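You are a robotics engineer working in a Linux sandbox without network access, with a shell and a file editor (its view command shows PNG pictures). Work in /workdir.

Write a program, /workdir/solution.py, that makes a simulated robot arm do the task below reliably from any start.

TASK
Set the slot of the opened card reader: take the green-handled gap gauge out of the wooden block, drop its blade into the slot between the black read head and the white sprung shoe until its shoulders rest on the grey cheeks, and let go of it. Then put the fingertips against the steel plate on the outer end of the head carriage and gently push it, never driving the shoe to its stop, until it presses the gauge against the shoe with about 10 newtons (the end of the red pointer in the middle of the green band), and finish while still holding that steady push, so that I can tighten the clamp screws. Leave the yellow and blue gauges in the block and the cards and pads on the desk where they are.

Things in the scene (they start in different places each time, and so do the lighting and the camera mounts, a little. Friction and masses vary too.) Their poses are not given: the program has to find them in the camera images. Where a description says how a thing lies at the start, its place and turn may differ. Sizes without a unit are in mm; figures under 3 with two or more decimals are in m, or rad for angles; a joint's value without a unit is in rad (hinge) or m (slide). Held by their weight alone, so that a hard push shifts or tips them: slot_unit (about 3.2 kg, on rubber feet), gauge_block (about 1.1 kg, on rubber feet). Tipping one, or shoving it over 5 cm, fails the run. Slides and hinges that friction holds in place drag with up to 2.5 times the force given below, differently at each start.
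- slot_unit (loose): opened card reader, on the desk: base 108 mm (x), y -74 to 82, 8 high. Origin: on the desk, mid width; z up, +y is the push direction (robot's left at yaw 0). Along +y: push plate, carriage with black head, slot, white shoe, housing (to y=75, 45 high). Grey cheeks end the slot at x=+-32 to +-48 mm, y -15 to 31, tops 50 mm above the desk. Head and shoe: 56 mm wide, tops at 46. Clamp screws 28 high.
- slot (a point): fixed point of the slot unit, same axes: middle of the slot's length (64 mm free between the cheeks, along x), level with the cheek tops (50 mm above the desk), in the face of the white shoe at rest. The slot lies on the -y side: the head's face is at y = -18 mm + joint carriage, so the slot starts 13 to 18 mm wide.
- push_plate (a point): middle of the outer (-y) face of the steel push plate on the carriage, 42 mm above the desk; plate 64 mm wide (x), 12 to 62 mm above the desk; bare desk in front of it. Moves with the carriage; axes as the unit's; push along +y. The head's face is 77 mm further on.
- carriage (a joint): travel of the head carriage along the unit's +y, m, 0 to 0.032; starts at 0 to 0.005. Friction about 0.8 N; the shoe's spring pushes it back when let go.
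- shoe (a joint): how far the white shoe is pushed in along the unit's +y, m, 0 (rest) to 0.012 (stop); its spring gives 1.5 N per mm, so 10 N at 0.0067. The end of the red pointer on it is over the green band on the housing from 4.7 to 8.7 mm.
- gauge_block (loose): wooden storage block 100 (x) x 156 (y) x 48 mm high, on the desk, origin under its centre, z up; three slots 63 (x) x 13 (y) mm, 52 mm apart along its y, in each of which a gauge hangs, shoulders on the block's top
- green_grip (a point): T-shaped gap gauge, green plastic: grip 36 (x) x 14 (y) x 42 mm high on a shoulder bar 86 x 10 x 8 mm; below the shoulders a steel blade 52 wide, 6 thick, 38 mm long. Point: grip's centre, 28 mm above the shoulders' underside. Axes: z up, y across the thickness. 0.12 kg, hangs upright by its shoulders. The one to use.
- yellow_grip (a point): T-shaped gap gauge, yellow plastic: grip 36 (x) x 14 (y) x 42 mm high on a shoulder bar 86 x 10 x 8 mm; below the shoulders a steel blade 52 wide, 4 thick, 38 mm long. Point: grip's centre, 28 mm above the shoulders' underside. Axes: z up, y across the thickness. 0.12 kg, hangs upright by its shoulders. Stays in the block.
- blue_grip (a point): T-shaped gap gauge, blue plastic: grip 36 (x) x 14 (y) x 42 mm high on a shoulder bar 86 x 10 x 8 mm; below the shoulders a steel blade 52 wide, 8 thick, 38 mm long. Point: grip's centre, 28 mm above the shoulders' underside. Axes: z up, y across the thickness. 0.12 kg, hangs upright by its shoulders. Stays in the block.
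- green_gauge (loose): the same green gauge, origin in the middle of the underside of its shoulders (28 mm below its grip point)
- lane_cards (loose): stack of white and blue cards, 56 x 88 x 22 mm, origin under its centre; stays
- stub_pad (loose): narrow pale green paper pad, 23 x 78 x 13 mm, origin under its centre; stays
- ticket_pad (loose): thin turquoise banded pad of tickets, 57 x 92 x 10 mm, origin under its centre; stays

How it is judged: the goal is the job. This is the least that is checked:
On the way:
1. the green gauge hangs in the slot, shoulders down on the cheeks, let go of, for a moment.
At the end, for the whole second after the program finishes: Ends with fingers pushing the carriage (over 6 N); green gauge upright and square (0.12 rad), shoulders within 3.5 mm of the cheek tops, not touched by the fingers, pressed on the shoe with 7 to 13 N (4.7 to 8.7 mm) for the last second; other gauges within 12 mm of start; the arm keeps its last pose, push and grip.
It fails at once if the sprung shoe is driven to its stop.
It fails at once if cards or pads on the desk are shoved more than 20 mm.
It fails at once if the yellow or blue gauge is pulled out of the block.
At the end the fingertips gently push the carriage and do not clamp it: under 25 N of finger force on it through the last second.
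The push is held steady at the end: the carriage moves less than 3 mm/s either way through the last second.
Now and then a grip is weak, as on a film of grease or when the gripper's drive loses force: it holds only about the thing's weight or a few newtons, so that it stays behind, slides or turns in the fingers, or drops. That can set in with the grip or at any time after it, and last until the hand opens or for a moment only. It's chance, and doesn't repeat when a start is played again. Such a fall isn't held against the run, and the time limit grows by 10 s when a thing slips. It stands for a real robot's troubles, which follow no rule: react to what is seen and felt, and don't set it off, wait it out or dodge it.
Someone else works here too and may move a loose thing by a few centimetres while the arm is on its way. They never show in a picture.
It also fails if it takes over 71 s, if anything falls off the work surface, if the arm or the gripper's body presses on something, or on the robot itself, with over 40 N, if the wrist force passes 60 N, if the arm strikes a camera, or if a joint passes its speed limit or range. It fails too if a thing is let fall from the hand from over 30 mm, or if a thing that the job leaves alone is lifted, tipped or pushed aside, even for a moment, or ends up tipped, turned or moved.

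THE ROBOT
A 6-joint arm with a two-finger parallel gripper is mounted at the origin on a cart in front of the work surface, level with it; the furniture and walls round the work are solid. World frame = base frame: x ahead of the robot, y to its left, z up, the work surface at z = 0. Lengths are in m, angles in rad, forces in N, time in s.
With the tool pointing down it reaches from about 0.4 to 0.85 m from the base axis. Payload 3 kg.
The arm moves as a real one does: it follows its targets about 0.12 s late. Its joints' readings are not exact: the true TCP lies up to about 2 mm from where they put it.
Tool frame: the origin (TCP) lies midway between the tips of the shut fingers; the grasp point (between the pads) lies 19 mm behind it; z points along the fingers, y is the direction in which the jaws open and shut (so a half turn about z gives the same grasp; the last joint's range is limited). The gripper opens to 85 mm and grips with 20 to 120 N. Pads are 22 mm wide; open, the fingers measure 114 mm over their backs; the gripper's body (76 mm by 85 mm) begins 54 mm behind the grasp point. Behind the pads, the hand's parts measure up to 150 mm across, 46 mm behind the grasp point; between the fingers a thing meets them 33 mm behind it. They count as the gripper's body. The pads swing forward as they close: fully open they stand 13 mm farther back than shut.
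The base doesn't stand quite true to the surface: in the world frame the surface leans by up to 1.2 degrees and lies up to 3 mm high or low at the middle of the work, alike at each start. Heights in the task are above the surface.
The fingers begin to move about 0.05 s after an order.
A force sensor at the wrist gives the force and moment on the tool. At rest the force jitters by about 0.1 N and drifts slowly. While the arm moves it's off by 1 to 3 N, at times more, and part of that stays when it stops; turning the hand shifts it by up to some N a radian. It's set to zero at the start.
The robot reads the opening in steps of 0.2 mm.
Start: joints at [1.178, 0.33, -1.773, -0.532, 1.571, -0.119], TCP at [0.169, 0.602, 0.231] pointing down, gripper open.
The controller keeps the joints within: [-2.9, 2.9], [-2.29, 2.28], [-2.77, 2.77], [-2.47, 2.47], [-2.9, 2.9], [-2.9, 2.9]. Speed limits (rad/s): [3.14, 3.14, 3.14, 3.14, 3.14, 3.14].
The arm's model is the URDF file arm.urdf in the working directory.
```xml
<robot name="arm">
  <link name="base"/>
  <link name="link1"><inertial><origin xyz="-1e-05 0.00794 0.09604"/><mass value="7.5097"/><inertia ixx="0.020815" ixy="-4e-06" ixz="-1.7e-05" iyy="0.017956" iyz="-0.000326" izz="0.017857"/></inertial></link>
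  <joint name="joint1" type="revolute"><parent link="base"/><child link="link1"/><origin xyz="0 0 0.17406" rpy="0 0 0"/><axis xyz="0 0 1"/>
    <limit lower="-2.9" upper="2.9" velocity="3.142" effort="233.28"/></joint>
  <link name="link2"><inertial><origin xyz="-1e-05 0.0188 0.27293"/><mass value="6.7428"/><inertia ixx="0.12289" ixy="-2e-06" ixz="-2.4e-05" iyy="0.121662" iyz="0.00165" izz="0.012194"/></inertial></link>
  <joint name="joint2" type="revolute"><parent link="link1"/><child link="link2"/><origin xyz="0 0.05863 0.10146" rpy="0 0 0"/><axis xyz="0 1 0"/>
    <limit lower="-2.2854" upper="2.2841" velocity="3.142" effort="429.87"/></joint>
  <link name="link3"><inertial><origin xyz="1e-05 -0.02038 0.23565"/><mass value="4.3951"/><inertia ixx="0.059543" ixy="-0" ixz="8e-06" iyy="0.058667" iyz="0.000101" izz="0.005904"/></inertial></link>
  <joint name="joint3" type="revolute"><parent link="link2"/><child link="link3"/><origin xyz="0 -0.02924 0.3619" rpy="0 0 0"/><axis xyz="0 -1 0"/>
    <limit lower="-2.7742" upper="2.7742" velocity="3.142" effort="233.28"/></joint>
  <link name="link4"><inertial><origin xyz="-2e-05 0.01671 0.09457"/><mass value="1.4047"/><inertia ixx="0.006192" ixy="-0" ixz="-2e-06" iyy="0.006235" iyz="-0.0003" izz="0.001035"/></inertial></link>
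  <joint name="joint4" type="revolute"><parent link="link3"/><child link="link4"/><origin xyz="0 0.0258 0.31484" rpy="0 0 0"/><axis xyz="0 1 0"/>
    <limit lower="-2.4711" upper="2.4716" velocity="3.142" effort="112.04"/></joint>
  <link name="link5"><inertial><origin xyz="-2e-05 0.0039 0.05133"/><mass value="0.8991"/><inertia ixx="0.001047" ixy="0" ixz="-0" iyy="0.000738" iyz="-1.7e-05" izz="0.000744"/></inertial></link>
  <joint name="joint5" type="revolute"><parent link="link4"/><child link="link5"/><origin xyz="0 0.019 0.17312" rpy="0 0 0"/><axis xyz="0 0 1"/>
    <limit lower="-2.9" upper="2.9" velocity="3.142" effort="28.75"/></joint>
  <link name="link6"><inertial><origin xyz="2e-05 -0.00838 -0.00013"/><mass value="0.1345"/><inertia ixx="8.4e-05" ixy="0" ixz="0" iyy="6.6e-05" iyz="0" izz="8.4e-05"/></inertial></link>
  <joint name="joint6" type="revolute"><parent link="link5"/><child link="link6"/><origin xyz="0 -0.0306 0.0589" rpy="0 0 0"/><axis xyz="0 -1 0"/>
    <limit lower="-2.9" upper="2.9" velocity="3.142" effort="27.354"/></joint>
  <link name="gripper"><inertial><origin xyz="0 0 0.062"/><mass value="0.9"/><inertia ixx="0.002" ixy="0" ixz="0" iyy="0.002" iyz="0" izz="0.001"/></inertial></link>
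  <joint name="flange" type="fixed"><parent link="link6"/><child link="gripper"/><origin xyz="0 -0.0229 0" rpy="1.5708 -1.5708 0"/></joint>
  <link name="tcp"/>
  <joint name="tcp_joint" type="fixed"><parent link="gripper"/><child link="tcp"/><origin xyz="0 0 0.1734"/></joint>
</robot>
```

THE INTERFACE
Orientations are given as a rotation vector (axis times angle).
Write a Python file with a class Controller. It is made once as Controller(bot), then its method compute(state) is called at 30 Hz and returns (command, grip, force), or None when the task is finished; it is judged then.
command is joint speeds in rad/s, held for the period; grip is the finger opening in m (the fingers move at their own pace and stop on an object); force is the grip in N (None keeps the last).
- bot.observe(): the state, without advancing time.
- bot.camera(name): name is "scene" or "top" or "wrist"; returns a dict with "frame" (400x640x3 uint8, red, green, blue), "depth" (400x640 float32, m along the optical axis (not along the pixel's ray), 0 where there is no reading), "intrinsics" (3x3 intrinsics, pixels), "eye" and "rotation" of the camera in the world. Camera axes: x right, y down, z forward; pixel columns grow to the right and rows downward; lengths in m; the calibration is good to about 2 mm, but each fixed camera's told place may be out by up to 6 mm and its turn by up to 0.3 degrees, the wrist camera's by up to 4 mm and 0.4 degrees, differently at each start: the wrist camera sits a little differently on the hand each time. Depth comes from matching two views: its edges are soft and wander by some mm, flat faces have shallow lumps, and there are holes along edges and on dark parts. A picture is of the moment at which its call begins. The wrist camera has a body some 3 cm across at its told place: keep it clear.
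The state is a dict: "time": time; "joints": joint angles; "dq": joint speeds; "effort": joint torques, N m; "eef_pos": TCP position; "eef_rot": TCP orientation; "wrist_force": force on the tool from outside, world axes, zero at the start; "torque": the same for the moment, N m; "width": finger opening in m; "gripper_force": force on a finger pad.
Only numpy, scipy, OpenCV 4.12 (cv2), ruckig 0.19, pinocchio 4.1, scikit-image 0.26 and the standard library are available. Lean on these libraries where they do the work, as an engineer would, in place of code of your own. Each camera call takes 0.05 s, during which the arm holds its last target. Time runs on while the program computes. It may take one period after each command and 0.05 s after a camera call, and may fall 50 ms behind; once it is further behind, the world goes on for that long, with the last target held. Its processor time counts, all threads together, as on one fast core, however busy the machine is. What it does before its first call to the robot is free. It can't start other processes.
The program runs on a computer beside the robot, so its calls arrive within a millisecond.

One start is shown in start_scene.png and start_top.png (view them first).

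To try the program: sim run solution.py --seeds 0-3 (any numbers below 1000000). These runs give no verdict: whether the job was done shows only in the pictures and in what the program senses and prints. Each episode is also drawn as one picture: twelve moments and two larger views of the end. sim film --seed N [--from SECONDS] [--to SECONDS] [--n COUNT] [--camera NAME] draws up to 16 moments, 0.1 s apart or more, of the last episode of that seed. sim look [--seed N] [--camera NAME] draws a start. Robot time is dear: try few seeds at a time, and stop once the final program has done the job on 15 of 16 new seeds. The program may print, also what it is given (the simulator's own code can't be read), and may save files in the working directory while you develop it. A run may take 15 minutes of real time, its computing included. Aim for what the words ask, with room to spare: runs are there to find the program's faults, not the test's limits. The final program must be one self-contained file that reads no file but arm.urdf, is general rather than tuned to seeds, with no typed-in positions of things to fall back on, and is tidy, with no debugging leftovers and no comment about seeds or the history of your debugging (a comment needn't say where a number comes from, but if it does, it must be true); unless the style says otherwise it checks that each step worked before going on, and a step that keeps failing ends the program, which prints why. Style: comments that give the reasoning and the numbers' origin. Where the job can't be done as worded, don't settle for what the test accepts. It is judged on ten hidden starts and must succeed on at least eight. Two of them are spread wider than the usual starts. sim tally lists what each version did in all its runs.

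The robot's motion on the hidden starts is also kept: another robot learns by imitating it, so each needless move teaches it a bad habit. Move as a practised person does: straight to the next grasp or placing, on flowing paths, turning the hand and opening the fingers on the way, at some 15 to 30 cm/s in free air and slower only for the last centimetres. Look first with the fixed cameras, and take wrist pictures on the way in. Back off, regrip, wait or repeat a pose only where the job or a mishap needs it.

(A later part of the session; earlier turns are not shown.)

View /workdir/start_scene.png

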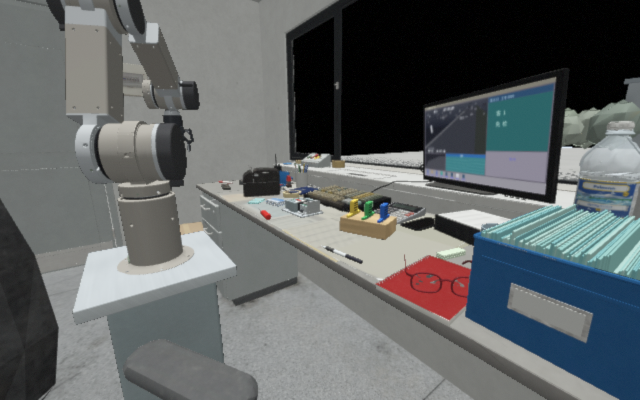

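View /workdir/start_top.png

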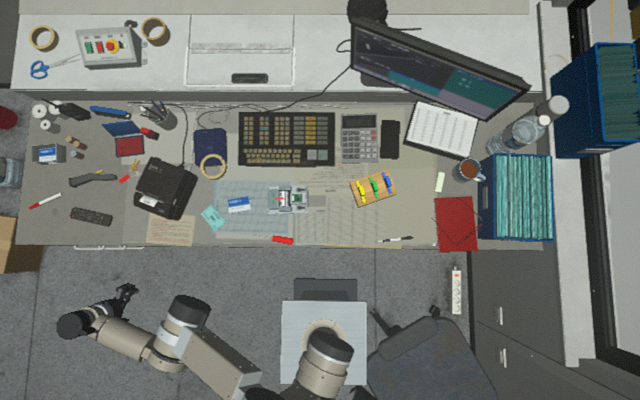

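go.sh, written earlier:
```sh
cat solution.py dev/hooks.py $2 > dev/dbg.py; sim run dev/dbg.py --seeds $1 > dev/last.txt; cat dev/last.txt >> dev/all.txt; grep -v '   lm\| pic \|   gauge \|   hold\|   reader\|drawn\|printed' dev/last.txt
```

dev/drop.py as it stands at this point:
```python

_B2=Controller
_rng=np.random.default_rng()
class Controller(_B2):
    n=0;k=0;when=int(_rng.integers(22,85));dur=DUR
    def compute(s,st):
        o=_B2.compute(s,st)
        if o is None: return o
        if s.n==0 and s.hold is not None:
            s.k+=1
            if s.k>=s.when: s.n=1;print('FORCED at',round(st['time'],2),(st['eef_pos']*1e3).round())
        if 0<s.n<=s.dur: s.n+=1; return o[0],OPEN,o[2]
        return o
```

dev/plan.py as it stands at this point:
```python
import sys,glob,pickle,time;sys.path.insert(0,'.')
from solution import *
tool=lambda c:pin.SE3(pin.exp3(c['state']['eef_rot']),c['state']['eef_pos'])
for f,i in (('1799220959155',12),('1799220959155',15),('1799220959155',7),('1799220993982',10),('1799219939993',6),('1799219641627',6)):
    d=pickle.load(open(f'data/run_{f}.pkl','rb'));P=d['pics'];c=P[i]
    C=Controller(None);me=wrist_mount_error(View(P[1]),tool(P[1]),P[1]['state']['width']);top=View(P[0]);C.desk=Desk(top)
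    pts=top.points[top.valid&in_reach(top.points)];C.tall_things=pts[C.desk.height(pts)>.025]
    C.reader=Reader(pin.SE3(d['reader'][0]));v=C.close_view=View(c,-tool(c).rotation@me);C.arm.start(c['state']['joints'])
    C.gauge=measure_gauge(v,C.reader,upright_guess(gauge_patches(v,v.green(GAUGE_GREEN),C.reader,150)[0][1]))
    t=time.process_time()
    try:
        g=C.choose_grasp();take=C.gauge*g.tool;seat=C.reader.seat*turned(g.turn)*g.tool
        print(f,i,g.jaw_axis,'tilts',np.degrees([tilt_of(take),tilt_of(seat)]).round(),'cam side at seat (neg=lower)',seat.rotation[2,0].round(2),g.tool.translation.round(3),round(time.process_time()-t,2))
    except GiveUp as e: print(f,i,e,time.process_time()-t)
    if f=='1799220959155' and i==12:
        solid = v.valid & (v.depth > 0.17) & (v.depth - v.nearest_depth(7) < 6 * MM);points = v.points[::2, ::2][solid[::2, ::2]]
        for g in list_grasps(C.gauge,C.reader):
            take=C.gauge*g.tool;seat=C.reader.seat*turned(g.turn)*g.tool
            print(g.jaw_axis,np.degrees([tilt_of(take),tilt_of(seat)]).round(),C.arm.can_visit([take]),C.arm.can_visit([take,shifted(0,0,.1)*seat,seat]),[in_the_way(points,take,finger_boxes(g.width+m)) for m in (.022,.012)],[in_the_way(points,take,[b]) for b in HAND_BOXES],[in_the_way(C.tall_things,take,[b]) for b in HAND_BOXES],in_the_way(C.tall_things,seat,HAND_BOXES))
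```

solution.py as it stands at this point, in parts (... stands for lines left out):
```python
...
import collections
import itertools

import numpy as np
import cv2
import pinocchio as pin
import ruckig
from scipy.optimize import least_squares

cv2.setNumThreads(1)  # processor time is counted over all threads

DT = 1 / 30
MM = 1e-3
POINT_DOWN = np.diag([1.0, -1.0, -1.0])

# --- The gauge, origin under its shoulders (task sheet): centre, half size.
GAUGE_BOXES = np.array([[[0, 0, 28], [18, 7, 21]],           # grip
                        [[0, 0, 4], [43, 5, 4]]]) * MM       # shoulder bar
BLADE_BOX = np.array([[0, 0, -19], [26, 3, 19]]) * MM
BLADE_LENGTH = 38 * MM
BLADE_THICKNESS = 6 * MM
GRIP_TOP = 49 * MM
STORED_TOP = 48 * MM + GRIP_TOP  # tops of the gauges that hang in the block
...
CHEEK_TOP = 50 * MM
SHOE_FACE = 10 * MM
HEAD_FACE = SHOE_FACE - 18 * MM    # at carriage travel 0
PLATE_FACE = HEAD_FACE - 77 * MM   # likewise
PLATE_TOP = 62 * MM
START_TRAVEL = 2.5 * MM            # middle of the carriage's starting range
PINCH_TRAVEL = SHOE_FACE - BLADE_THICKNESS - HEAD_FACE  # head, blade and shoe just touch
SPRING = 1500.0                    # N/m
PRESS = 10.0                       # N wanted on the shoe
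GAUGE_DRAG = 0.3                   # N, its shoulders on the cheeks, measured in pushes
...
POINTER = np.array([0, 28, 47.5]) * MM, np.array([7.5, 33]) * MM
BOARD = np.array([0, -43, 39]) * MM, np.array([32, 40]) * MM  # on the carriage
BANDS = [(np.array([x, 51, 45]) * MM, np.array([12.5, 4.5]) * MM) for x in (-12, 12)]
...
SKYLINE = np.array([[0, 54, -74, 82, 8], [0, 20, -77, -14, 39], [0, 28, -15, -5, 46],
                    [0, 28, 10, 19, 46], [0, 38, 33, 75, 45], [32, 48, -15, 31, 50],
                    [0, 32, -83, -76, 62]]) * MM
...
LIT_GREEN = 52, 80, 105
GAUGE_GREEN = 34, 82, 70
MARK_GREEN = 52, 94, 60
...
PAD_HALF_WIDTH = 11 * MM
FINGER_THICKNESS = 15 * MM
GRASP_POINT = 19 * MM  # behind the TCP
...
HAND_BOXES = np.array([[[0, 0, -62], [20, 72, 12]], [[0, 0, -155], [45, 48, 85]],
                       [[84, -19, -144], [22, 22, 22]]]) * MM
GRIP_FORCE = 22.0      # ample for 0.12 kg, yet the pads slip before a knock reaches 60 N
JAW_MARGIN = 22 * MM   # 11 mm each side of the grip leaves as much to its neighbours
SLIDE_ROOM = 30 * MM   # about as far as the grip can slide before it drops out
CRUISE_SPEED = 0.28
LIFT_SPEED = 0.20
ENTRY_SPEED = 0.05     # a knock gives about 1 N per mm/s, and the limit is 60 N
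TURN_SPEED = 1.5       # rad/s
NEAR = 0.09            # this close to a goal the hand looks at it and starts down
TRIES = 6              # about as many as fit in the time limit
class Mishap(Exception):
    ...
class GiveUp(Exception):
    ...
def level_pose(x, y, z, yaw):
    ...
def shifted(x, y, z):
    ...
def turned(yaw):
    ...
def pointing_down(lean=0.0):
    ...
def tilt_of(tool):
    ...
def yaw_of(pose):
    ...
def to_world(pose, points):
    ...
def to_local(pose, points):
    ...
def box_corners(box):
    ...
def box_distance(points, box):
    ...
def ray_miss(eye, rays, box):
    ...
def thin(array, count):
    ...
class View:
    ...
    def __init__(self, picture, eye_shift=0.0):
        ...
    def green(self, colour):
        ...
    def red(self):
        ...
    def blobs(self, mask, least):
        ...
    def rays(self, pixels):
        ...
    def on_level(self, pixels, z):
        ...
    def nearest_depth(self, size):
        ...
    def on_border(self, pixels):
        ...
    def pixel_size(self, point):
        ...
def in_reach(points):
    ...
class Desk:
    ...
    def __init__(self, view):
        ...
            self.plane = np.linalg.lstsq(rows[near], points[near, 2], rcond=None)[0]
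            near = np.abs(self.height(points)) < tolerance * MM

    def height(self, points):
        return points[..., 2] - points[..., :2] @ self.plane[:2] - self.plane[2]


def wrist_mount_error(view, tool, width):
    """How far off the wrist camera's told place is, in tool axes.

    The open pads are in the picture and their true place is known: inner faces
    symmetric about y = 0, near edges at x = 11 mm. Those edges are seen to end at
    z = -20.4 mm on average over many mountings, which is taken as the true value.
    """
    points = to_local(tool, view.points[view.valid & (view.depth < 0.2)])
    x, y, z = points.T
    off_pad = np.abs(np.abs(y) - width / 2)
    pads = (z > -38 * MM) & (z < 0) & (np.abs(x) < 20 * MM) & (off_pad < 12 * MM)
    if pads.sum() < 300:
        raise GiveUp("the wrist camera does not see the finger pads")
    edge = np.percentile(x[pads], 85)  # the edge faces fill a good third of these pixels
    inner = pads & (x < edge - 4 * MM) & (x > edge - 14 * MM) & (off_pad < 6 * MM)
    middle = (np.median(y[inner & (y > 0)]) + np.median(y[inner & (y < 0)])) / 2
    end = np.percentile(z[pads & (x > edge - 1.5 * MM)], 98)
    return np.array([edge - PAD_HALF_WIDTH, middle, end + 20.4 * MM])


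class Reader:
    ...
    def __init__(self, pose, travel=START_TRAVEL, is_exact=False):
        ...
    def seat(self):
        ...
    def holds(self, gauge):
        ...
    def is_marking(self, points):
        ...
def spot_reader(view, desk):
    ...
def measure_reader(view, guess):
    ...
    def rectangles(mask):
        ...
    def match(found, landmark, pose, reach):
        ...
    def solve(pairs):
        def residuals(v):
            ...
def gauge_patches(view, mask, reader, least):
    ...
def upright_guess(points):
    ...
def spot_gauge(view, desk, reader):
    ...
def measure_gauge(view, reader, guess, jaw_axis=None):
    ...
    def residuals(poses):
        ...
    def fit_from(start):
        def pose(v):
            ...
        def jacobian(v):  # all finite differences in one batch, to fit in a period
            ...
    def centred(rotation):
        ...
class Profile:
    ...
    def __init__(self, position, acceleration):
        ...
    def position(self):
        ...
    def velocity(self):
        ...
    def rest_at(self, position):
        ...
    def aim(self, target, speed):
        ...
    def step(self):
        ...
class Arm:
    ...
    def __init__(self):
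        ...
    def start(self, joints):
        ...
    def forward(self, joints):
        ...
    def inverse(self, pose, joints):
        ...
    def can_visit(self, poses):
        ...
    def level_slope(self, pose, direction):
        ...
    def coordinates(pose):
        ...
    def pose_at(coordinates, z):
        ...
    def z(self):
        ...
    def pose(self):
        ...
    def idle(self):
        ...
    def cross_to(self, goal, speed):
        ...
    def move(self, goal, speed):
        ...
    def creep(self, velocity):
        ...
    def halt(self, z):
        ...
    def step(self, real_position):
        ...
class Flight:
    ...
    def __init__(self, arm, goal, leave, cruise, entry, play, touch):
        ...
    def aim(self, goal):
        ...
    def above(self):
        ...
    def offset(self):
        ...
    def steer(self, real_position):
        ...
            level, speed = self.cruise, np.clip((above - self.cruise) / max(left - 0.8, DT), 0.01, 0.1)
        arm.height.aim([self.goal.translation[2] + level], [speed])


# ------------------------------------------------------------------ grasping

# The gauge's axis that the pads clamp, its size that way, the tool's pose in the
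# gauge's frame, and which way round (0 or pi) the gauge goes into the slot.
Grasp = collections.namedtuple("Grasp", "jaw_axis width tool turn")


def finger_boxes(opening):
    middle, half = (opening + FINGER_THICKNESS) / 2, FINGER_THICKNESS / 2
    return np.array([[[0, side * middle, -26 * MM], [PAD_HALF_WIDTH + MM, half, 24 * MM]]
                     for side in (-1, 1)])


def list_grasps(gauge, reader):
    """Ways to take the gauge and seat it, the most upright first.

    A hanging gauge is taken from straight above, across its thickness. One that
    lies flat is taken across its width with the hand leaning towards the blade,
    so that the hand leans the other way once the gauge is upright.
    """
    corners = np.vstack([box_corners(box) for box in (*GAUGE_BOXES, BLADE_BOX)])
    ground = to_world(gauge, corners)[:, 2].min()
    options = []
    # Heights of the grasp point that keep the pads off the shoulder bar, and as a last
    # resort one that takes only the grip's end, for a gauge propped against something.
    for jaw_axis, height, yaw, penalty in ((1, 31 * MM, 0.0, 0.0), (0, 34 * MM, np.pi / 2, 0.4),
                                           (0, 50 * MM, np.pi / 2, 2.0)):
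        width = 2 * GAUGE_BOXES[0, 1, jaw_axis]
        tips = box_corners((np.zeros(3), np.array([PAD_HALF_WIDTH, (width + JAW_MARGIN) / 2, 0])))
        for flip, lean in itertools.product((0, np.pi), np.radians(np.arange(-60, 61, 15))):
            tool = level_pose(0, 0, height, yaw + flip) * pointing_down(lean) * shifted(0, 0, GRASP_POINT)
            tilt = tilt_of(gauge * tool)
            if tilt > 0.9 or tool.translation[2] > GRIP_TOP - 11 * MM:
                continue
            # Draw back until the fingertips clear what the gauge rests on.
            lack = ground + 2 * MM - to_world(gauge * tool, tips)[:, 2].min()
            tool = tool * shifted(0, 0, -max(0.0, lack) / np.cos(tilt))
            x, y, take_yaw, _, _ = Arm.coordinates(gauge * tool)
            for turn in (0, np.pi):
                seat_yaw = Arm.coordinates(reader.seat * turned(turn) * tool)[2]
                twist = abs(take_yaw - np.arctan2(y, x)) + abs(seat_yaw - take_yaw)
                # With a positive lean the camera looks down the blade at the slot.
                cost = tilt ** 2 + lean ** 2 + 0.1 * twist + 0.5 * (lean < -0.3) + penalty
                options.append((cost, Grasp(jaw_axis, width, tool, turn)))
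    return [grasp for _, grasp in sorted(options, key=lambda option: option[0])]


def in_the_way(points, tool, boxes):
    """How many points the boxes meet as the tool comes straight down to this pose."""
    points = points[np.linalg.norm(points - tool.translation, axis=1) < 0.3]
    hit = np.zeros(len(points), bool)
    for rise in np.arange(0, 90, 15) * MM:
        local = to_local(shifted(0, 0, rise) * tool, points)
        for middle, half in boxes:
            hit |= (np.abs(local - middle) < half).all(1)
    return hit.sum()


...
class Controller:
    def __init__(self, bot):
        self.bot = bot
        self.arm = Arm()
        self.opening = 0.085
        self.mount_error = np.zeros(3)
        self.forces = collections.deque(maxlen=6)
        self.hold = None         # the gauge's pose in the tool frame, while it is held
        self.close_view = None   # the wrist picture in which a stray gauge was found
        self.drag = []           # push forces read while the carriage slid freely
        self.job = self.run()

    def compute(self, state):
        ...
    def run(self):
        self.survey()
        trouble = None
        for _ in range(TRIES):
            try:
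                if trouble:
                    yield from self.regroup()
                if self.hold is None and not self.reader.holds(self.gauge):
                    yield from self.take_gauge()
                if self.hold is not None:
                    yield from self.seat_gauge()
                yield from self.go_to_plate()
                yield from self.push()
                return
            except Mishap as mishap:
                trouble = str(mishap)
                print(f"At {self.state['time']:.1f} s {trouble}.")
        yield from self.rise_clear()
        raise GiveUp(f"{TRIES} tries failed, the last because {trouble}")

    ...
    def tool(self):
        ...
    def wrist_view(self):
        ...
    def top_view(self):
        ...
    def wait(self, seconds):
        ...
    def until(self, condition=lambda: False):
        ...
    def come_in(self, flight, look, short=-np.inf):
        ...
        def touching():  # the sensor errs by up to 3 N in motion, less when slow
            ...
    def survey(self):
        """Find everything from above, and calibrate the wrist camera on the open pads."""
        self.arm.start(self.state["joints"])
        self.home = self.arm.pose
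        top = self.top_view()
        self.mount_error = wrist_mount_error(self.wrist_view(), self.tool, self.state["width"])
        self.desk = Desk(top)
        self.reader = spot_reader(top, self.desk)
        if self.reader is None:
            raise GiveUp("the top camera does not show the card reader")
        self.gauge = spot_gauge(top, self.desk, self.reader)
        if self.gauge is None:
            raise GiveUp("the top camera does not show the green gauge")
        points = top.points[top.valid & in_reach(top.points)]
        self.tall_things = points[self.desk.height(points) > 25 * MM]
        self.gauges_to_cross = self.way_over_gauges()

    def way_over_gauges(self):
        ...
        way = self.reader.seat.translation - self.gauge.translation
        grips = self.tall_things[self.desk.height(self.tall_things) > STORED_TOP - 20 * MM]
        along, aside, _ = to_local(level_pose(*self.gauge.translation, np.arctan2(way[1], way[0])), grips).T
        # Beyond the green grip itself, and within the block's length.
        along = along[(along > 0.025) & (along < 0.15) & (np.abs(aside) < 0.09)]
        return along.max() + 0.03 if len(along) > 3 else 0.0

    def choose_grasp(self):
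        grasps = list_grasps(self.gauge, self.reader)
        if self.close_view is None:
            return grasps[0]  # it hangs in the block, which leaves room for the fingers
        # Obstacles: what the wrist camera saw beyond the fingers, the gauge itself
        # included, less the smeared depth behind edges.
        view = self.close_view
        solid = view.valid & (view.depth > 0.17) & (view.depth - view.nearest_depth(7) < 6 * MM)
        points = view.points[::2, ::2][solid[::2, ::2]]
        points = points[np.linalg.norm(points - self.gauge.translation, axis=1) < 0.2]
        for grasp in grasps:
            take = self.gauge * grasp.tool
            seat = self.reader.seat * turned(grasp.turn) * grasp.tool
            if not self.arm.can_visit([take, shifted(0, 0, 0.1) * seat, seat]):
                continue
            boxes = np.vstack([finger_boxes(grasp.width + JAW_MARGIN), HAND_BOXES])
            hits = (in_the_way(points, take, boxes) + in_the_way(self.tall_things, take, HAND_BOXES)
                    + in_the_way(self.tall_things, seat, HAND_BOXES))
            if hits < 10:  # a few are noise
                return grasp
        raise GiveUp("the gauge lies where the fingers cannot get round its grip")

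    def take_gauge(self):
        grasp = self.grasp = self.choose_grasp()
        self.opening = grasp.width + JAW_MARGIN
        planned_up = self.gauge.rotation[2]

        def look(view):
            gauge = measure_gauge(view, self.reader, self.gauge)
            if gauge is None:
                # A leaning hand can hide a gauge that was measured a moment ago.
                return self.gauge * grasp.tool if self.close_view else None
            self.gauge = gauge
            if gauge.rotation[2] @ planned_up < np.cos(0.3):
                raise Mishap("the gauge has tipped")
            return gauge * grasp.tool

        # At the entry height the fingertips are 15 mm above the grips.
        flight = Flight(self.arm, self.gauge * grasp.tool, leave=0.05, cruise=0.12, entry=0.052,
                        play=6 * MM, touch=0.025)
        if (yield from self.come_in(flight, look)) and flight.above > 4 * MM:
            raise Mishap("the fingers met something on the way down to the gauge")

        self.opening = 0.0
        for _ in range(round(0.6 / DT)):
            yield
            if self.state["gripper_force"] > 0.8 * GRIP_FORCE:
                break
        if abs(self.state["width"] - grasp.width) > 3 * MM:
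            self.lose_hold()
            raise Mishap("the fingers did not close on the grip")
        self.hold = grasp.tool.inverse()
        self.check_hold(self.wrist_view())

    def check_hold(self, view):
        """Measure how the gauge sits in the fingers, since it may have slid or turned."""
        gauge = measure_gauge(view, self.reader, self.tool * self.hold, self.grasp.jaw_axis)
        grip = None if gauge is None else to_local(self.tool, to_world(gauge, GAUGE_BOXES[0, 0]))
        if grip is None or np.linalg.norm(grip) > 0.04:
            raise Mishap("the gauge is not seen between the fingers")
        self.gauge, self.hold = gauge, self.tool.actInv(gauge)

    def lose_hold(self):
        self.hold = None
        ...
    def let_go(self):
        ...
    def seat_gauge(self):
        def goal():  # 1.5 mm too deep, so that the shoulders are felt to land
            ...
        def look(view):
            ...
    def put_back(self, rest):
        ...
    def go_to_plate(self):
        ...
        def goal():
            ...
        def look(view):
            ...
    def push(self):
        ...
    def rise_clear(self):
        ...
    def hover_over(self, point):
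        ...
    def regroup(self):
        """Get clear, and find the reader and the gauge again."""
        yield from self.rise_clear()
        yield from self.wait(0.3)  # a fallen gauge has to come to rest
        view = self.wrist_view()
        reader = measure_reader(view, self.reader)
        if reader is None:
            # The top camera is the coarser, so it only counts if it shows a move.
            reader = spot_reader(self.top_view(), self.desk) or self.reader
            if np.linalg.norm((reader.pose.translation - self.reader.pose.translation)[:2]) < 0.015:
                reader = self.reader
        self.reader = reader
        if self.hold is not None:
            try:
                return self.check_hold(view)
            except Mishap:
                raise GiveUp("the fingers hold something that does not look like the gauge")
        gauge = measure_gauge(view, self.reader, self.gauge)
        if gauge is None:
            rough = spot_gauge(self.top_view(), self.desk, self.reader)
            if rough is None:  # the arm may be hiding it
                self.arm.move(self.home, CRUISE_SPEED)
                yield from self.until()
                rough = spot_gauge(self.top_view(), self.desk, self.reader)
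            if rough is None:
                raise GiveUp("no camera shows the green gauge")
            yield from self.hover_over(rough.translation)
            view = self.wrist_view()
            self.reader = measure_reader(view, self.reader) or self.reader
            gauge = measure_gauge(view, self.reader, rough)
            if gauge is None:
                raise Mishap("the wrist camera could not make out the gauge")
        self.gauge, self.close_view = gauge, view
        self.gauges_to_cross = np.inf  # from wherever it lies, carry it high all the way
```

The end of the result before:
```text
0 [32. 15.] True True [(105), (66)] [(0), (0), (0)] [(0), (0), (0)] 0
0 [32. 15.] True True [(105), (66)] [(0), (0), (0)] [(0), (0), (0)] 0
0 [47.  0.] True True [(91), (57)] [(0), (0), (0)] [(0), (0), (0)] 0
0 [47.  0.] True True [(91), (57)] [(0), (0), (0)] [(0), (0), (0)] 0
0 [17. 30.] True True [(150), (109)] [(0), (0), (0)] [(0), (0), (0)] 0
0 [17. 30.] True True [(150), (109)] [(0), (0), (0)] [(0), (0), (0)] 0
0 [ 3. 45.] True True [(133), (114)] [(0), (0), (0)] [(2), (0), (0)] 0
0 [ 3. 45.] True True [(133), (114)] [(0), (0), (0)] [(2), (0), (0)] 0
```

```bash
cd /workdir; python3 - <<'E'
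s=open('solution.py').read()
def rep(a,b):
    global s
    assert s.count(a)==1,(a,s.count(a));s=s.replace(a,b)
rep('''    # Heights of the grasp point that keep the pads off the shoulder bar, and as a last
    # resort one that takes only the grip's end, for a gauge propped against something.
    for jaw_axis, height, yaw, penalty in ((1, 31 * MM, 0.0, 0.0), (0, 34 * MM, np.pi / 2, 0.4),
                                           (0, 50 * MM, np.pi / 2, 2.0)):
''','''    # These heights of the grasp point keep the pads off the shoulder bar.
    for jaw_axis, height, yaw, penalty in ((1, 31 * MM, 0.0, 0.0), (0, 34 * MM, np.pi / 2, 0.4)):
''')
rep(" or tool.translation[2] > GRIP_TOP - 11 * MM:",":")
open('solution.py','w').write(s)
E
sed 's/DUR/7/;s/OPEN/0.0165/;s/integers(22,85)/integers(42,56)/' dev/drop.py > dev/drop1.py; bash dev/go.sh 29,34-37 dev/drop1.py
```

```text
seed 29: ran (12.05 s, 0.25 s of it while the program computed)
  peaks (forces smoothed over 0.04 s; joint_speed as a share of its limit): {'wrist_N': 2.43, 'joint_speed': 0.22}
    FORCED at 7.8 [545. -97. 164.]
    At 8.2 s the gauge slipped out of the fingers.
    Stopped: the gauge lies where the fingers cannot get round its grip.
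    END AttributeError("'Controller' object has no attribute 'push_slope'")
    data/run_1799221196597.pkl
seed 34: ran (11.82 s, 0.23 s of it while the program computed)
  peaks (forces smoothed over 0.04 s; joint_speed as a share of its limit): {'wrist_N': 2.21, 'joint_speed': 0.22}
    FORCED at 7.6 [559. -41. 174.]
    At 8.0 s the gauge slipped out of the fingers.
    Stopped: the gauge lies where the fingers cannot get round its grip.
    END AttributeError("'Controller' object has no attribute 'push_slope'")
    data/run_1799221199398.pkl
seed 35: ran (10.3 s, 0.25 s of it while the program computed)
  peaks (forces smoothed over 0.04 s; joint_speed as a share of its limit): {'wrist_N': 2.64, 'joint_speed': 0.22}; upsets: ['slot_unit was moved 22 mm at 2.0 s']
    FORCED at 7.33 [524. -46. 180.]
    At 7.4 s the gauge is not seen between the fingers.
    At 7.8 s the gauge slipped out of the fingers.
    Stopped: the gauge lies where the fingers cannot get round its grip.
    END AttributeError("'Controller' object has no attribute 'push_slope'")
    data/run_1799221194679.pkl
seed 36: ran (22.92 s, 0.12 s of it while the program computed)
  peaks (forces smoothed over 0.04 s; joint_speed as a share of its limit): {'wrist_N': 15.61, 'joint_speed': 0.45}
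    FORCED at 7.67 [489.  -3. 147.]
    At 7.9 s the gauge is not seen between the fingers.
    At 8.1 s the gauge slipped out of the fingers.
    Holding 10.1 N on the shoe, about 4.7 mm of its travel.
    END cross inf t=21.6 shoe by camera 6.1; gauge [-0.1 11.9 50.4]; load [ 7.8 12.3 -7.1]; 2gf 11.7; slope 0.15 drag 0.9 tipz 38.0
    data/run_1799221218186.pkl
seed 37: ran (11.77 s, 0.24 s of it while the program computed)
  peaks (forces smoothed over 0.04 s; joint_speed as a share of its limit): {'wrist_N': 2.18, 'joint_speed': 0.23}
    FORCED at 7.6 [ 563. -164.  183.]
    At 8.0 s the gauge slipped out of the fingers.
    Stopped: the gauge lies where the fingers cannot get round its grip.
    END AttributeError("'Controller' object has no attribute 'push_slope'")
    data/run_1799221218879.pkl
5 run
```

```bash
cd /workdir; cat > dev/plan2.py <<'E'
import sys,glob,pickle,time;sys.path.insert(0,'.')
from solution import *
tool=lambda c:pin.SE3(pin.exp3(c['state']['eef_rot']),c['state']['eef_pos'])
ims=[]
for f in ('1799221196597','1799221199398','1799221194679','1799221218879'):
    d=pickle.load(open(f'data/run_{f}.pkl','rb'));P=d['pics'];c=P[-2];ims.append(cv2.convertScaleAbs(c['frame'][...,::-1],alpha=1.4))
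    C=Controller(None);top=View(P[0]);C.desk=Desk(top)
    pts=top.points[top.valid&in_reach(top.points)];C.tall_things=pts[C.desk.height(pts)>.025]
    C.reader=Reader(pin.SE3(d['reader'][0]));v=C.close_view=View(c,-tool(c).rotation@d['mount']);C.arm.start(c['state']['joints'])
    C.gauge=measure_gauge(v,C.reader,upright_guess(gauge_patches(v,v.green(GAUGE_GREEN),C.reader,150)[0][1]))
    print(f,C.gauge.translation.round(3),C.gauge.rotation[2].round(2),C.gauge.rotation[:,2].round(2))
    solid = v.valid & (v.depth > 0.17) & (v.depth - v.nearest_depth(7) < 6 * MM);points = v.points[::2, ::2][solid[::2, ::2]]
    for g in list_grasps(C.gauge,C.reader):
        take=C.gauge*g.tool;seat=C.reader.seat*turned(g.turn)*g.tool
        print(g.jaw_axis,np.degrees([tilt_of(take),tilt_of(seat)]).round(),C.arm.can_visit([take]),C.arm.can_visit([take,shifted(0,0,.1)*seat,seat]),[int(in_the_way(points,take,finger_boxes(g.width+m))) for m in (.022,.012)],[int(in_the_way(points,take,[b])) for b in HAND_BOXES],[int(in_the_way(C.tall_things,take,[b])) for b in HAND_BOXES],in_the_way(C.tall_things,seat,HAND_BOXES))
cv2.imwrite('pics/x.png',np.vstack([np.hstack(ims[:2]),np.hstack(ims[2:])]))
E
python3 dev/plan2.py
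```

View /workdir/pics/x.png

```text
1799221196597 [0.56  0.002 0.011] [-0.    1.    0.09] [0.33 0.94 0.09]
0 [40. 45.] True True [117, 87] [91, 77, 0] [0, 0, 0] 0
0 [25. 60.] True True [99, 81] [0, 1, 0] [0, 0, 0] 0
0 [40. 45.] True True [117, 87] [91, 77, 0] [0, 0, 0] 0
0 [40. 45.] True True [117, 87] [91, 77, 0] [0, 0, 0] 0
0 [25. 60.] True True [99, 81] [0, 1, 0] [0, 0, 0] 0
0 [25. 60.] True True [99, 81] [0, 1, 0] [0, 0, 0] 0
0 [40. 45.] True True [117, 87] [91, 77, 0] [0, 0, 0] 0
0 [25. 60.] True True [99, 81] [0, 1, 0] [0, 0, 0] 0
1799221199398 [0.563 0.062 0.012] [0.01 1.   0.08] [-0.27  0.96  0.08]
0 [41. 45.] True True [156, 145] [258, 308, 0] [10, 9, 0] 0
0 [26. 60.] True True [70, 61] [177, 0, 0] [0, 0, 0] 0
0 [41. 45.] True True [156, 145] [258, 308, 0] [10, 9, 0] 0
0 [26. 60.] True True [70, 61] [177, 0, 0] [0, 0, 0] 0
0 [41. 45.] True True [156, 145] [258, 308, 0] [10, 9, 0] 0
0 [26. 60.] True True [70, 61] [177, 0, 0] [0, 0, 0] 0
0 [41. 45.] True True [156, 145] [258, 308, 0] [10, 9, 0] 0
0 [26. 60.] True True [70, 61] [177, 0, 0] [0, 0, 0] 0
1799221194679 [ 0.598 -0.011  0.009] [-0.01  1.    0.06] [0.97 0.25 0.06]
0 [42. 45.] False False [0, 0] [0, 0, 0] [77, 197, 0] 0
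0 [27. 60.] False False [0, 0] [0, 0, 0] [0, 17, 0] 0
0 [42. 45.] True True [0, 0] [0, 0, 0] [77, 197, 139] 0
0 [42. 45.] False False [0, 0] [0, 0, 0] [77, 197, 0] 0
0 [42. 45.] True True [0, 0] [0, 0, 0] [77, 197, 139] 0
0 [27. 60.] True True [0, 0] [0, 0, 0] [0, 17, 0] 0
0 [27. 60.] False False [0, 0] [0, 0, 0] [0, 17, 0] 0
0 [27. 60.] True True [0, 0] [0, 0, 0] [0, 17, 0] 0
1799221218879 [ 0.543 -0.042  0.01 ] [0.   1.   0.07] [-0.37  0.93  0.07]
0 [41. 45.] True True [0, 0] [103, 13, 0] [10, 0, 0] 0
0 [26. 60.] True True [0, 0] [13, 12, 0] [0, 0, 0] 0
0 [41. 45.] True True [0, 0] [103, 13, 0] [10, 0, 0] 0
0 [26. 60.] True True [0, 0] [13, 12, 0] [0, 0, 0] 0
0 [41. 45.] True True [0, 0] [103, 13, 0] [10, 0, 0] 0
0 [26. 60.] True True [0, 0] [13, 12, 0] [0, 0, 0] 0
0 [41. 45.] True True [0, 0] [103, 13, 0] [10, 0, 0] 0
0 [26. 60.] True True [0, 0] [13, 12, 0] [0, 0, 0] 0
```

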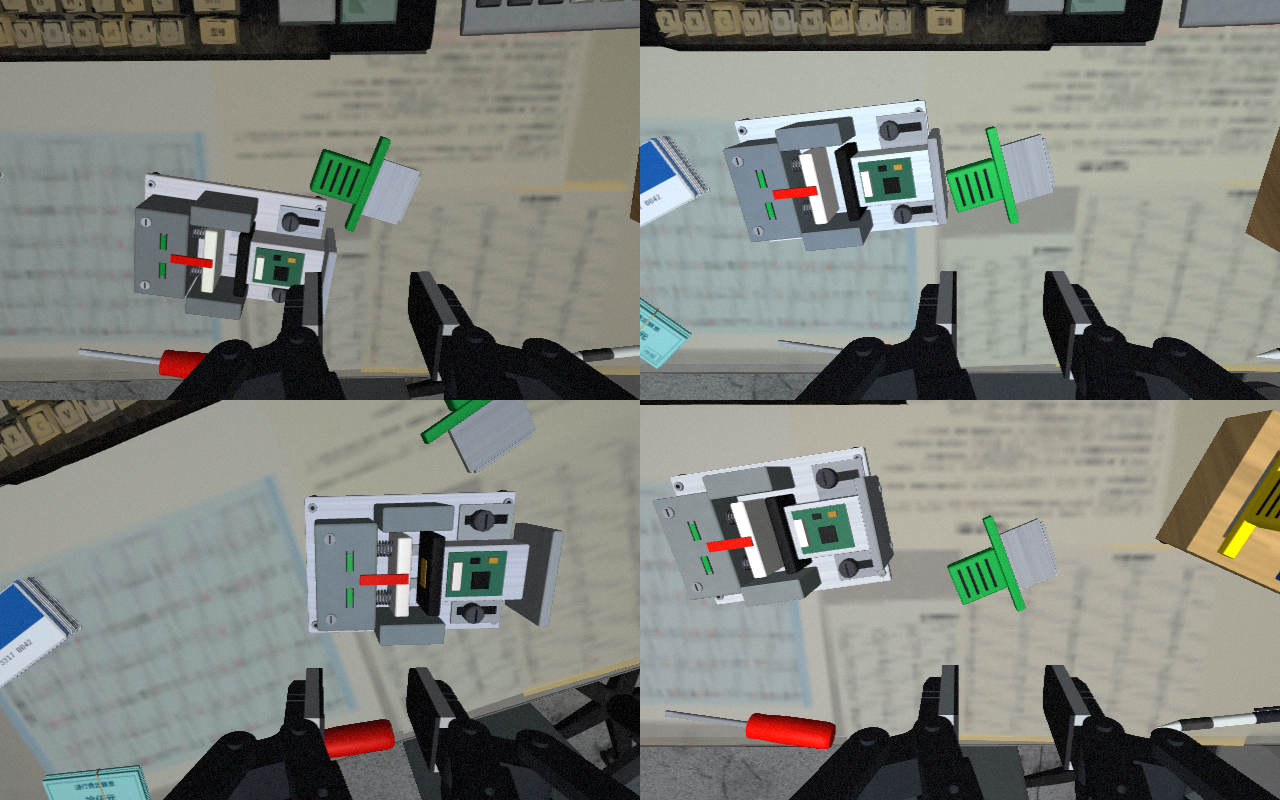

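```bash
cd /workdir; cp solution.py dev/before_lay.py; python3 - <<'E'
s=open('solution.py').read()
def rep(a,b):
    global s
    assert s.count(a)==1,(a,s.count(a));s=s.replace(a,b)
rep("from scipy.optimize import least_squares\n","from scipy.optimize import least_squares\nfrom scipy.spatial import cKDTree\n")
rep('''# gauge's frame, and which way round (0 or pi) the gauge goes into the slot.
''','''# gauge's frame, and which way round (0 or pi) the gauge goes into the slot (None
# for a grasp that only serves to move it on the desk).
''')
rep('''def list_grasps(gauge, reader):''','''def lowest_level(gauge):
    corners = np.vstack([box_corners(box) for box in (*GAUGE_BOXES, BLADE_BOX)])
    return to_world(gauge, corners)[:, 2].min()


def list_grasps(gauge, reader):''')
rep('''    corners = np.vstack([box_corners(box) for box in (*GAUGE_BOXES, BLADE_BOX)])
    ground = to_world(gauge, corners)[:, 2].min()
    options = []''','''    ground = lowest_level(gauge)
    options = []''')
rep('''def in_the_way(''','''def list_pinches(gauge):
    """Grasps from straight above across a lying gauge's grip or blade, which need little room."""
    if abs(gauge.rotation[2, 0]) > 0.3:
        return []
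    grasps = []
    for middle, half in (GAUGE_BOXES[0], BLADE_BOX):
        # The tips stand back 13 mm when fully open, and were seen 1 mm back at 36 mm: a cubic.
        z = lowest_level(gauge) + 2 * MM - 13 * MM * (2 * half[0] / 0.085) ** 3
        for side in (-1, 1):
            tool = level_pose(*to_world(gauge, middle)[:2], z, yaw_of(gauge) + side * np.pi / 2)
            grasps.append(Grasp(0, 2 * half[0], gauge.actInv(tool * pointing_down()), None))
    return grasps


def list_open_places(gauge, clutter, tall_things, desk_level):
    """Poses for a lying gauge on bare desk, with room for a hand beyond its grip; nearest first."""
    clutter, tall_things = cKDTree(clutter[:, :2]), cKDTree(tall_things[:, :2])
    steps = np.arange(-0.2, 0.21, 0.025)
    places = gauge.translation[:2] + np.array(list(itertools.product(steps, steps)))
    # Distances to the fourth nearest point, as single ones are noise. The gauge reaches 52 mm out.
    places = places[(clutter.query(places, k=4)[0][:, -1] > 0.06) & in_reach(places)]
    z = gauge.translation[2] - lowest_level(gauge) + desk_level
    options = []
    for turn in np.radians(np.arange(-135, 181, 45)):
        rotation = turned(turn).rotation @ gauge.rotation
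        room = tall_things.query(places + 0.09 * rotation[:2, 2], k=4)[0][:, -1]
        options += [(np.linalg.norm(place - gauge.translation[:2]) + 0.03 * abs(turn),
                     pin.SE3(rotation, np.r_[place, z])) for place in places[room > 0.075]]
    return [pose for _, pose in sorted(options, key=lambda option: option[0])]


def in_the_way(''')
rep("        self.close_view = None   # the wrist picture in which a stray gauge was found\n","        self.obstacles = None    # points round the gauge, once it has been found again\n")
rep('''        self.tall_things = points[self.desk.height(points) > 25 * MM]
''','''        self.tall_things = points[self.desk.height(points) > 25 * MM]
        self.clutter = points[np.abs(self.desk.height(points)) > 8 * MM]  # the floor too
''')
a=s.index("    def choose_grasp(self)");b=s.index("        self.opening = grasp.width + JAW_MARGIN\n        planned_up")
s=s[:a]+'''    def first_clear(self, gauge, grasps):
        """The first of the grasps that the arm can reach and that touches nothing."""
        for grasp in grasps:
            take = gauge * grasp.tool
            boxes = np.vstack([finger_boxes(grasp.width + JAW_MARGIN), HAND_BOXES])
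            hits = in_the_way(self.obstacles, take, boxes) + in_the_way(self.tall_things, take, HAND_BOXES)
            way = [take]
            if grasp.turn is not None:
                seat = self.reader.seat * turned(grasp.turn) * grasp.tool
                hits += in_the_way(self.tall_things, seat, HAND_BOXES)
                way += [shifted(0, 0, 0.1) * seat, seat]
            if hits < 10 and self.arm.can_visit(way):  # a few hits are noise
                return grasp
        return None

    def fetch_gauge(self):
        grasps = list_grasps(self.gauge, self.reader)
        # At first it hangs in the block, which leaves room for the fingers.
        grasp = grasps[0] if self.obstacles is None else self.first_clear(self.gauge, grasps)
        if grasp is None:
            yield from self.move_into_the_open()
            raise Mishap("the gauge lay too close to something, so it was moved into the open")
        yield from self.take_gauge(grasp)
        self.check_hold(self.wrist_view())

    def take_gauge(self, grasp):
        self.grasp = grasp
'''+s[b:]
rep("yield from self.take_gauge()\n                if self.hold","yield from self.fetch_gauge()\n                if self.hold")
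rep("return self.gauge * grasp.tool if self.close_view else None","return None if self.obstacles is None else self.gauge * grasp.tool")
rep('''        self.hold = grasp.tool.inverse()
        self.check_hold(self.wrist_view())
''','''        self.hold = grasp.tool.inverse()
''')
rep('''        # At the entry height the fingertips are 15 mm above the grips.
        flight = Flight(self.arm, self.gauge * grasp.tool, leave=0.05, cruise=0.12, entry=0.052,
                        play=6 * MM, touch=0.025)
''','''        # At the entry height the fingertips are 15 mm above the grips in the block, or
        # as far above the push plate for a gauge that lies lower.
        goal = self.gauge * grasp.tool
        entry = max(52 * MM, self.reader.pose.translation[2] + PLATE_TOP + 15 * MM - goal.translation[2])
        flight = Flight(self.arm, goal, leave=entry, cruise=0.12, entry=entry, play=6 * MM, touch=0.025)
''')
rep('''        self.gauge, self.close_view = gauge, view
        self.gauges_to_cross = np.inf  # from wherever it lies, carry it high all the way
''','''        self.gauge = gauge
        self.gauges_to_cross = np.inf  # from wherever it lies, carry it high all the way
        # Obstacles: what the wrist camera sees beyond the fingers, the gauge itself
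        # included, less the smeared depth behind edges.
        solid = view.valid & (view.depth > 0.17) & (view.depth - view.nearest_depth(7) < 6 * MM)
        points = view.points[::2, ::2][solid[::2, ::2]]
        self.obstacles = points[points[:, 2] > self.reader.pose.translation[2] + 6 * MM]

    def move_into_the_open(self):
        """Lay a fallen gauge where a leaning hand has room to take it."""
        pinch = self.first_clear(self.gauge, list_pinches(self.gauge))
        if pinch is None:
            raise GiveUp("the gauge lies where the fingers cannot get round it")
        others = self.obstacles[np.linalg.norm(self.obstacles - self.gauge.translation, axis=1) > 0.055]
        places = list_open_places(self.gauge, np.vstack([self.clutter, others]), self.tall_things,
                                  self.reader.pose.translation[2])
        for place in places[:20]:
            if (self.arm.can_visit([self.gauge * pinch.tool, place * pinch.tool])
                    and self.first_clear(place, list_grasps(place, self.reader))):
                break
        else:
            raise GiveUp("there is no room on the desk to take the fallen gauge")
        yield from self.take_gauge(pinch)
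        flight = Flight(self.arm, shifted(0, 0, -MM) * place * pinch.tool, leave=STORED_TOP - 20 * MM,
                        cruise=STORED_TOP + 15 * MM, entry=PLATE_TOP + 10 * MM, play=6 * MM, touch=0.008)
        yield from self.until(lambda: flight.offset < flight.play and flight.above < 0.03)
        free = np.mean(self.forces, axis=0)
        yield from self.until(lambda: self.forces[-1][2] - free[2] > 4.0)
        self.arm.halt(self.tool.translation[2])
        self.gauge = place
        yield from self.let_go()
''')
open('solution.py','w').write(s)
E
cat > dev/plan3.py <<'E'
import sys,glob,pickle,time;sys.path.insert(0,'.')
from solution import *
tool=lambda c:pin.SE3(pin.exp3(c['state']['eef_rot']),c['state']['eef_pos'])
for f,i in (('1799221196597',-2),('1799221199398',-2),('1799221194679',-2),('1799221218879',-2),('1799220959155',12),('1799220959155',15),('1799220959155',7),('1799219939993',6)):
    d=pickle.load(open(f'data/run_{f}.pkl','rb'));P=d['pics'];c=P[i]
    C=Controller(None);top=View(P[0]);C.desk=Desk(top);C.state=c['state']
    pts=top.points[top.valid&in_reach(top.points)];h=C.desk.height(pts);C.tall_things=pts[h>.025];C.clutter=pts[abs(h)>.008]
    C.reader=Reader(pin.SE3(d['reader'][0]));v=View(c,-tool(c).rotation@d['mount']);C.arm.start(c['state']['joints'])
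    C.gauge=measure_gauge(v,C.reader,upright_guess(gauge_patches(v,v.green(GAUGE_GREEN),C.reader,150)[0][1]))
    solid = v.valid & (v.depth > 0.17) & (v.depth - v.nearest_depth(7) < 6 * MM);p = v.points[::2, ::2][solid[::2, ::2]];C.obstacles=p[p[:,2]>C.reader.pose.translation[2]+.006]
    t=time.process_time()
    try:
        g=C.fetch_gauge();next(g);fr=g.gi_yieldfrom.gi_frame.f_locals;pl=fr.get('place')
        print(f,C.grasp.width,C.grasp.turn,C.gauge.translation.round(3),C.reader.pose.translation.round(3),pl and (pl.translation.round(3),pl.rotation[:,2].round(1)),round(time.process_time()-t,2))
    except GiveUp as e: print(f,e,time.process_time()-t)
E
python3 dev/plan3.py
```

```text
1799221196597 there is no room on the desk to take the fallen gauge 0.22365185900000006
1799221199398 0.052000000000000005 None [0.563 0.062 0.012] [0.564 0.198 0.006] (array([0.438, 0.087, 0.013]), array([ 0.9, -0.5,  0.1])) 0.32
1799221194679 there is no room on the desk to take the fallen gauge 0.1917980909999999
1799221218879 there is no room on the desk to take the fallen gauge 0.18286055099999965
1799220959155 the gauge lies where the fingers cannot get round it 0.5995765929999997
1799220959155 the gauge lies where the fingers cannot get round it 0.3870005779999999
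1799220959155 0.014 3.141592653589793 [ 0.522 -0.241  0.054] [ 0.543 -0.     0.007] None 0.04
1799219939993 0.036000000000000004 3.141592653589793 [ 0.497 -0.055  0.008] [0.506 0.189 0.004] None 0.03
```

```bash
cd /workdir; cat >> dev/plan3.py <<'E'
    if i==-2:
        oth=C.obstacles[np.linalg.norm(C.obstacles-C.gauge.translation,axis=1)>.055]
        pl=list_open_places(C.gauge,np.vstack([C.clutter,oth]),C.tall_things,C.reader.pose.translation[2]);print(len(pl))
        im=np.full((450,900,3),255,'u1');px=lambda p:(int(450-p[1]*1e3),int(800-p[0]*1e3))
        for q,col in((C.clutter,(0,150,0)),(oth,(255,0,0)),(C.tall_things,(0,0,0)),([p.translation for p in pl],(0,0,255))):
            for p in q: cv2.circle(im,px(p),1,col,-1)
        globals().setdefault('ims',[]).append(im)
cv2.imwrite('pics/x.png',np.vstack([np.hstack(ims[:2]),np.hstack(ims[2:])]))
E
python3 dev/plan3.py
```

View /workdir/pics/x.png

```text
1799221196597 there is no room on the desk to take the fallen gauge 0.22241661699999993
0
1799221199398 0.052000000000000005 None [0.563 0.062 0.012] [0.564 0.198 0.006] (array([0.438, 0.087, 0.013]), array([ 0.9, -0.5,  0.1])) 0.32
4
1799221194679 there is no room on the desk to take the fallen gauge 0.18273555299999966
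0
1799221218879 there is no room on the desk to take the fallen gauge 0.174317968
0
1799220959155 the gauge lies where the fingers cannot get round it 0.5719256509999999
1799220959155 the gauge lies where the fingers cannot get round it 0.3330246189999997
1799220959155 0.014 3.141592653589793 [ 0.522 -0.241  0.054] [ 0.543 -0.     0.007] None 0.03
1799219939993 0.036000000000000004 3.141592653589793 [ 0.497 -0.055  0.008] [0.506 0.189 0.004] None 0.02
```

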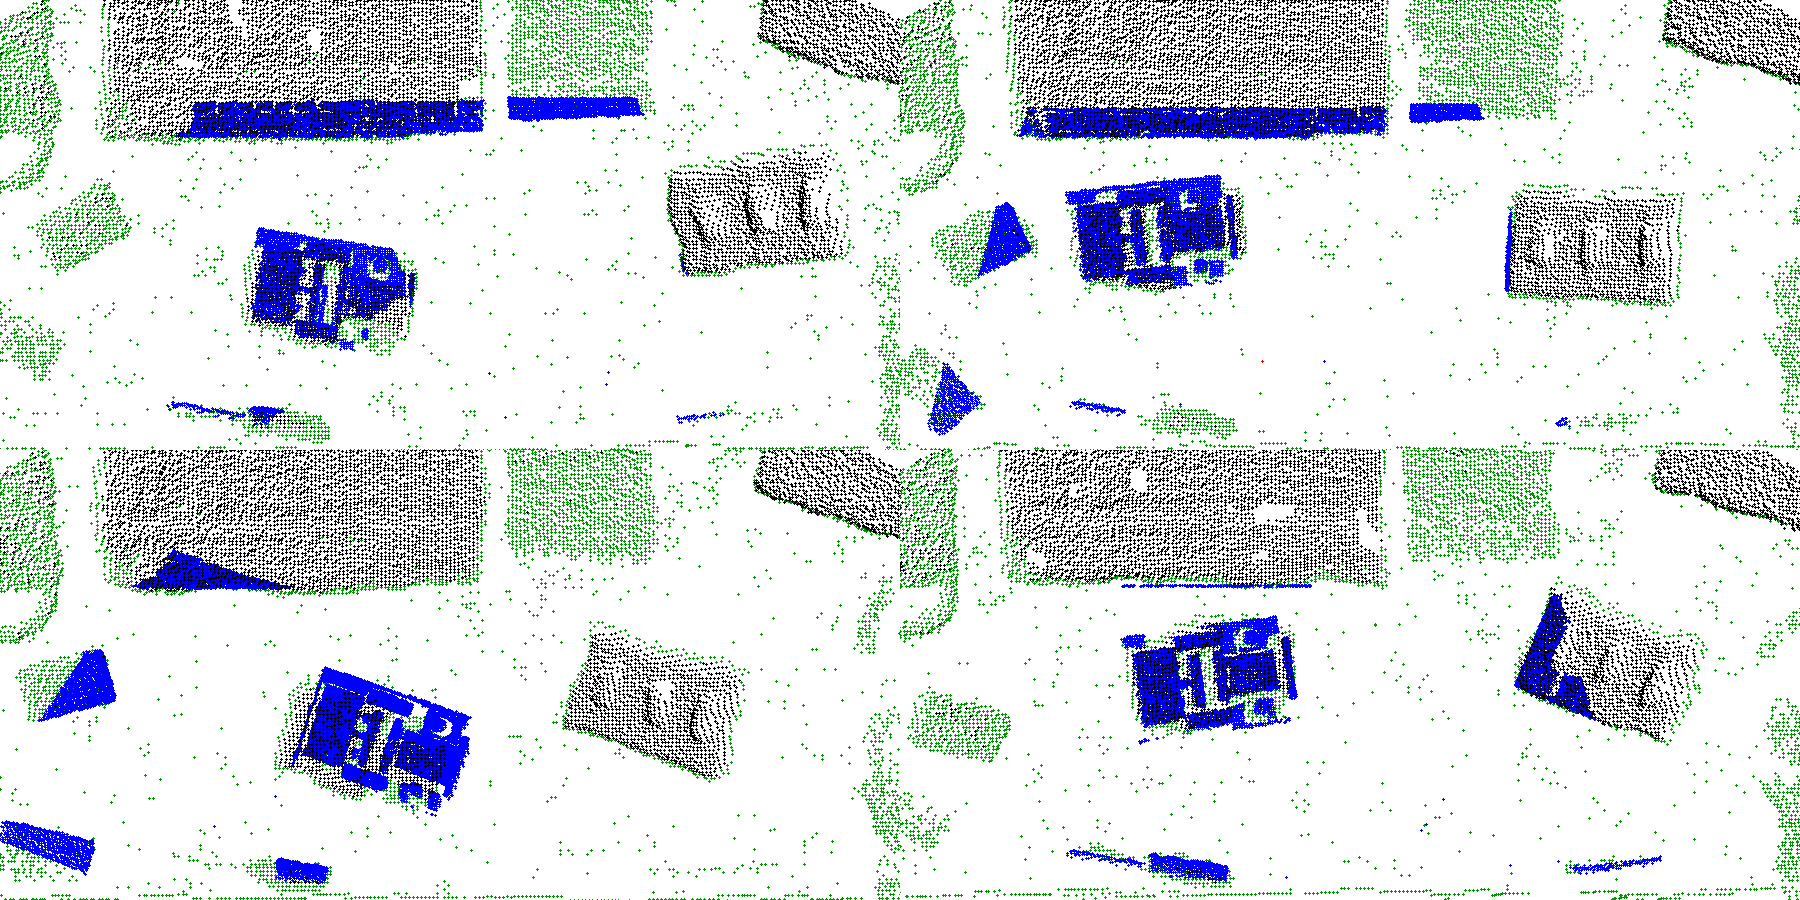

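```bash
cd /workdir; python3 - <<'E'
s=open('solution.py').read()
def rep(a,b):
    global s
    assert s.count(a)==1,(a,s.count(a));s=s.replace(a,b)
rep("        self.clutter = points[np.abs(self.desk.height(points)) > 8 * MM]  # the floor too\n","        self.clutter = self.desk.clutter(top)\n")
rep('''

def wrist_mount_error''','''
    def clutter(self, view):
        """Points at desk level wherever a top picture shows anything but bare desk."""
        heights = cv2.medianBlur(self.height(view.points).astype(np.float32), 5)
        pixels = np.argwhere(np.abs(heights[::2, ::2]) > 6 * MM)[:, ::-1] * 2
        return view.on_level(pixels, self.plane[2])


def wrist_mount_error''')
open('solution.py','w').write(s)
E
sed -i 's/C.clutter=pts\[abs(h)>.008\]/C.clutter=C.desk.clutter(top)/' dev/plan3.py; python3 dev/plan3.py && bash dev/go.sh 29,34,35,37 dev/drop1.py
```

```text
1799221196597 0.052000000000000005 None [0.56  0.002 0.011] [0.506 0.121 0.006] (array([0.585, 0.002, 0.012]), array([ 0.4, -0.9,  0.1])) 0.41
305
1799221199398 0.052000000000000005 None [0.563 0.062 0.012] [0.564 0.198 0.006] (array([0.538, 0.037, 0.013]), array([-0.9,  0.5,  0.1])) 0.34
284
1799221194679 0.036000000000000004 None [ 0.598 -0.011  0.009] [0.506 0.066 0.003] (array([ 0.623, -0.061,  0.01 ]), array([ 0.9, -0.5,  0.1])) 0.24
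43
1799221218879 0.036000000000000004 None [ 0.543 -0.042  0.01 ] [0.57  0.14  0.005] (array([ 0.543, -0.042,  0.011]), array([-0.9, -0.4,  0.1])) 0.55
301
1799220959155 the gauge lies where the fingers cannot get round it 0.5614378259999997
1799220959155 the gauge lies where the fingers cannot get round it 0.33597601499999996
1799220959155 0.014 3.141592653589793 [ 0.522 -0.241  0.054] [ 0.543 -0.     0.007] None 0.03
1799219939993 0.036000000000000004 3.141592653589793 [ 0.497 -0.055  0.008] [0.506 0.189 0.004] None 0.02
seed 29: ran (31.61 s, 0.17 s of it while the program computed)
  peaks (forces smoothed over 0.04 s; joint_speed as a share of its limit): {'wrist_N': 2.72, 'joint_speed': 0.69}
    FORCED at 7.83 [544. -87. 161.]
    At 8.2 s the gauge slipped out of the fingers.
    At 21.0 s the gauge lay too close to something, so it was moved into the open.
    Stopped: the arm cannot reach the push plate.
    END AttributeError("'NoneType' object has no attribute 'pose'")
    data/run_1799221404834.pkl
seed 34: ran (38.53 s, 1.13 s of it while the program computed)
  peaks (forces smoothed over 0.04 s; joint_speed as a share of its limit): {'wrist_N': 16.34, 'joint_speed': 0.54}
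    FORCED at 7.4 [557. -97. 179.]
    At 7.8 s the gauge slipped out of the fingers.
    At 21.1 s the gauge lay too close to something, so it was moved into the open.
    Holding 9.9 N on the shoe, about 6.1 mm of its travel.
    END cross inf t=37.2 shoe by camera 7.0; gauge [ 0.6 12.6 49.6]; load [ 9.5 11.2 -6.3]; 2gf 11.8; slope 0.15 drag 1.5 tipz 37.3
    data/run_1799221417171.pkl
seed 35: ran (27.06 s, 0.07 s of it while the program computed)
  peaks (forces smoothed over 0.04 s; joint_speed as a share of its limit): {'wrist_N': 45.96, 'joint_speed': 0.62}; upsets: ['slot_unit was moved 22 mm at 2.0 s']
    FORCED at 7.55 [517.   8. 169.]
    At 7.9 s the gauge slipped out of the fingers.
    At 12.2 s the fingers did not close on the grip.
    Holding 10.2 N on the shoe, about 5.2 mm of its travel.
    END cross inf t=25.6 shoe by camera 6.4; gauge [ 0.9 12.3 50.7]; load [ 7.8 11.8 -6.3]; 2gf 11.8; slope 0.15 drag 1.2 tipz 38.4
    data/run_1799221399017.pkl
seed 37: ran (36.28 s, 0.3 s of it while the program computed)
  peaks (forces smoothed over 0.04 s; joint_speed as a share of its limit): {'wrist_N': 15.19, 'joint_speed': 0.58}
    FORCED at 7.83 [566. -99. 181.]
    At 8.2 s the gauge slipped out of the fingers.
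    At 19.2 s the gauge lay too close to something, so it was moved into the open.
    Holding 10.0 N on the shoe, about 5.2 mm of its travel.
    END cross inf t=34.9 shoe by camera 6.6; gauge [ 0.5 12.3 50.6]; load [ 4.  12.1 -8.4]; 2gf 11.7; slope 0.18 drag 1.9 tipz 38.3
    data/run_1799221410981.pkl
4 run
```

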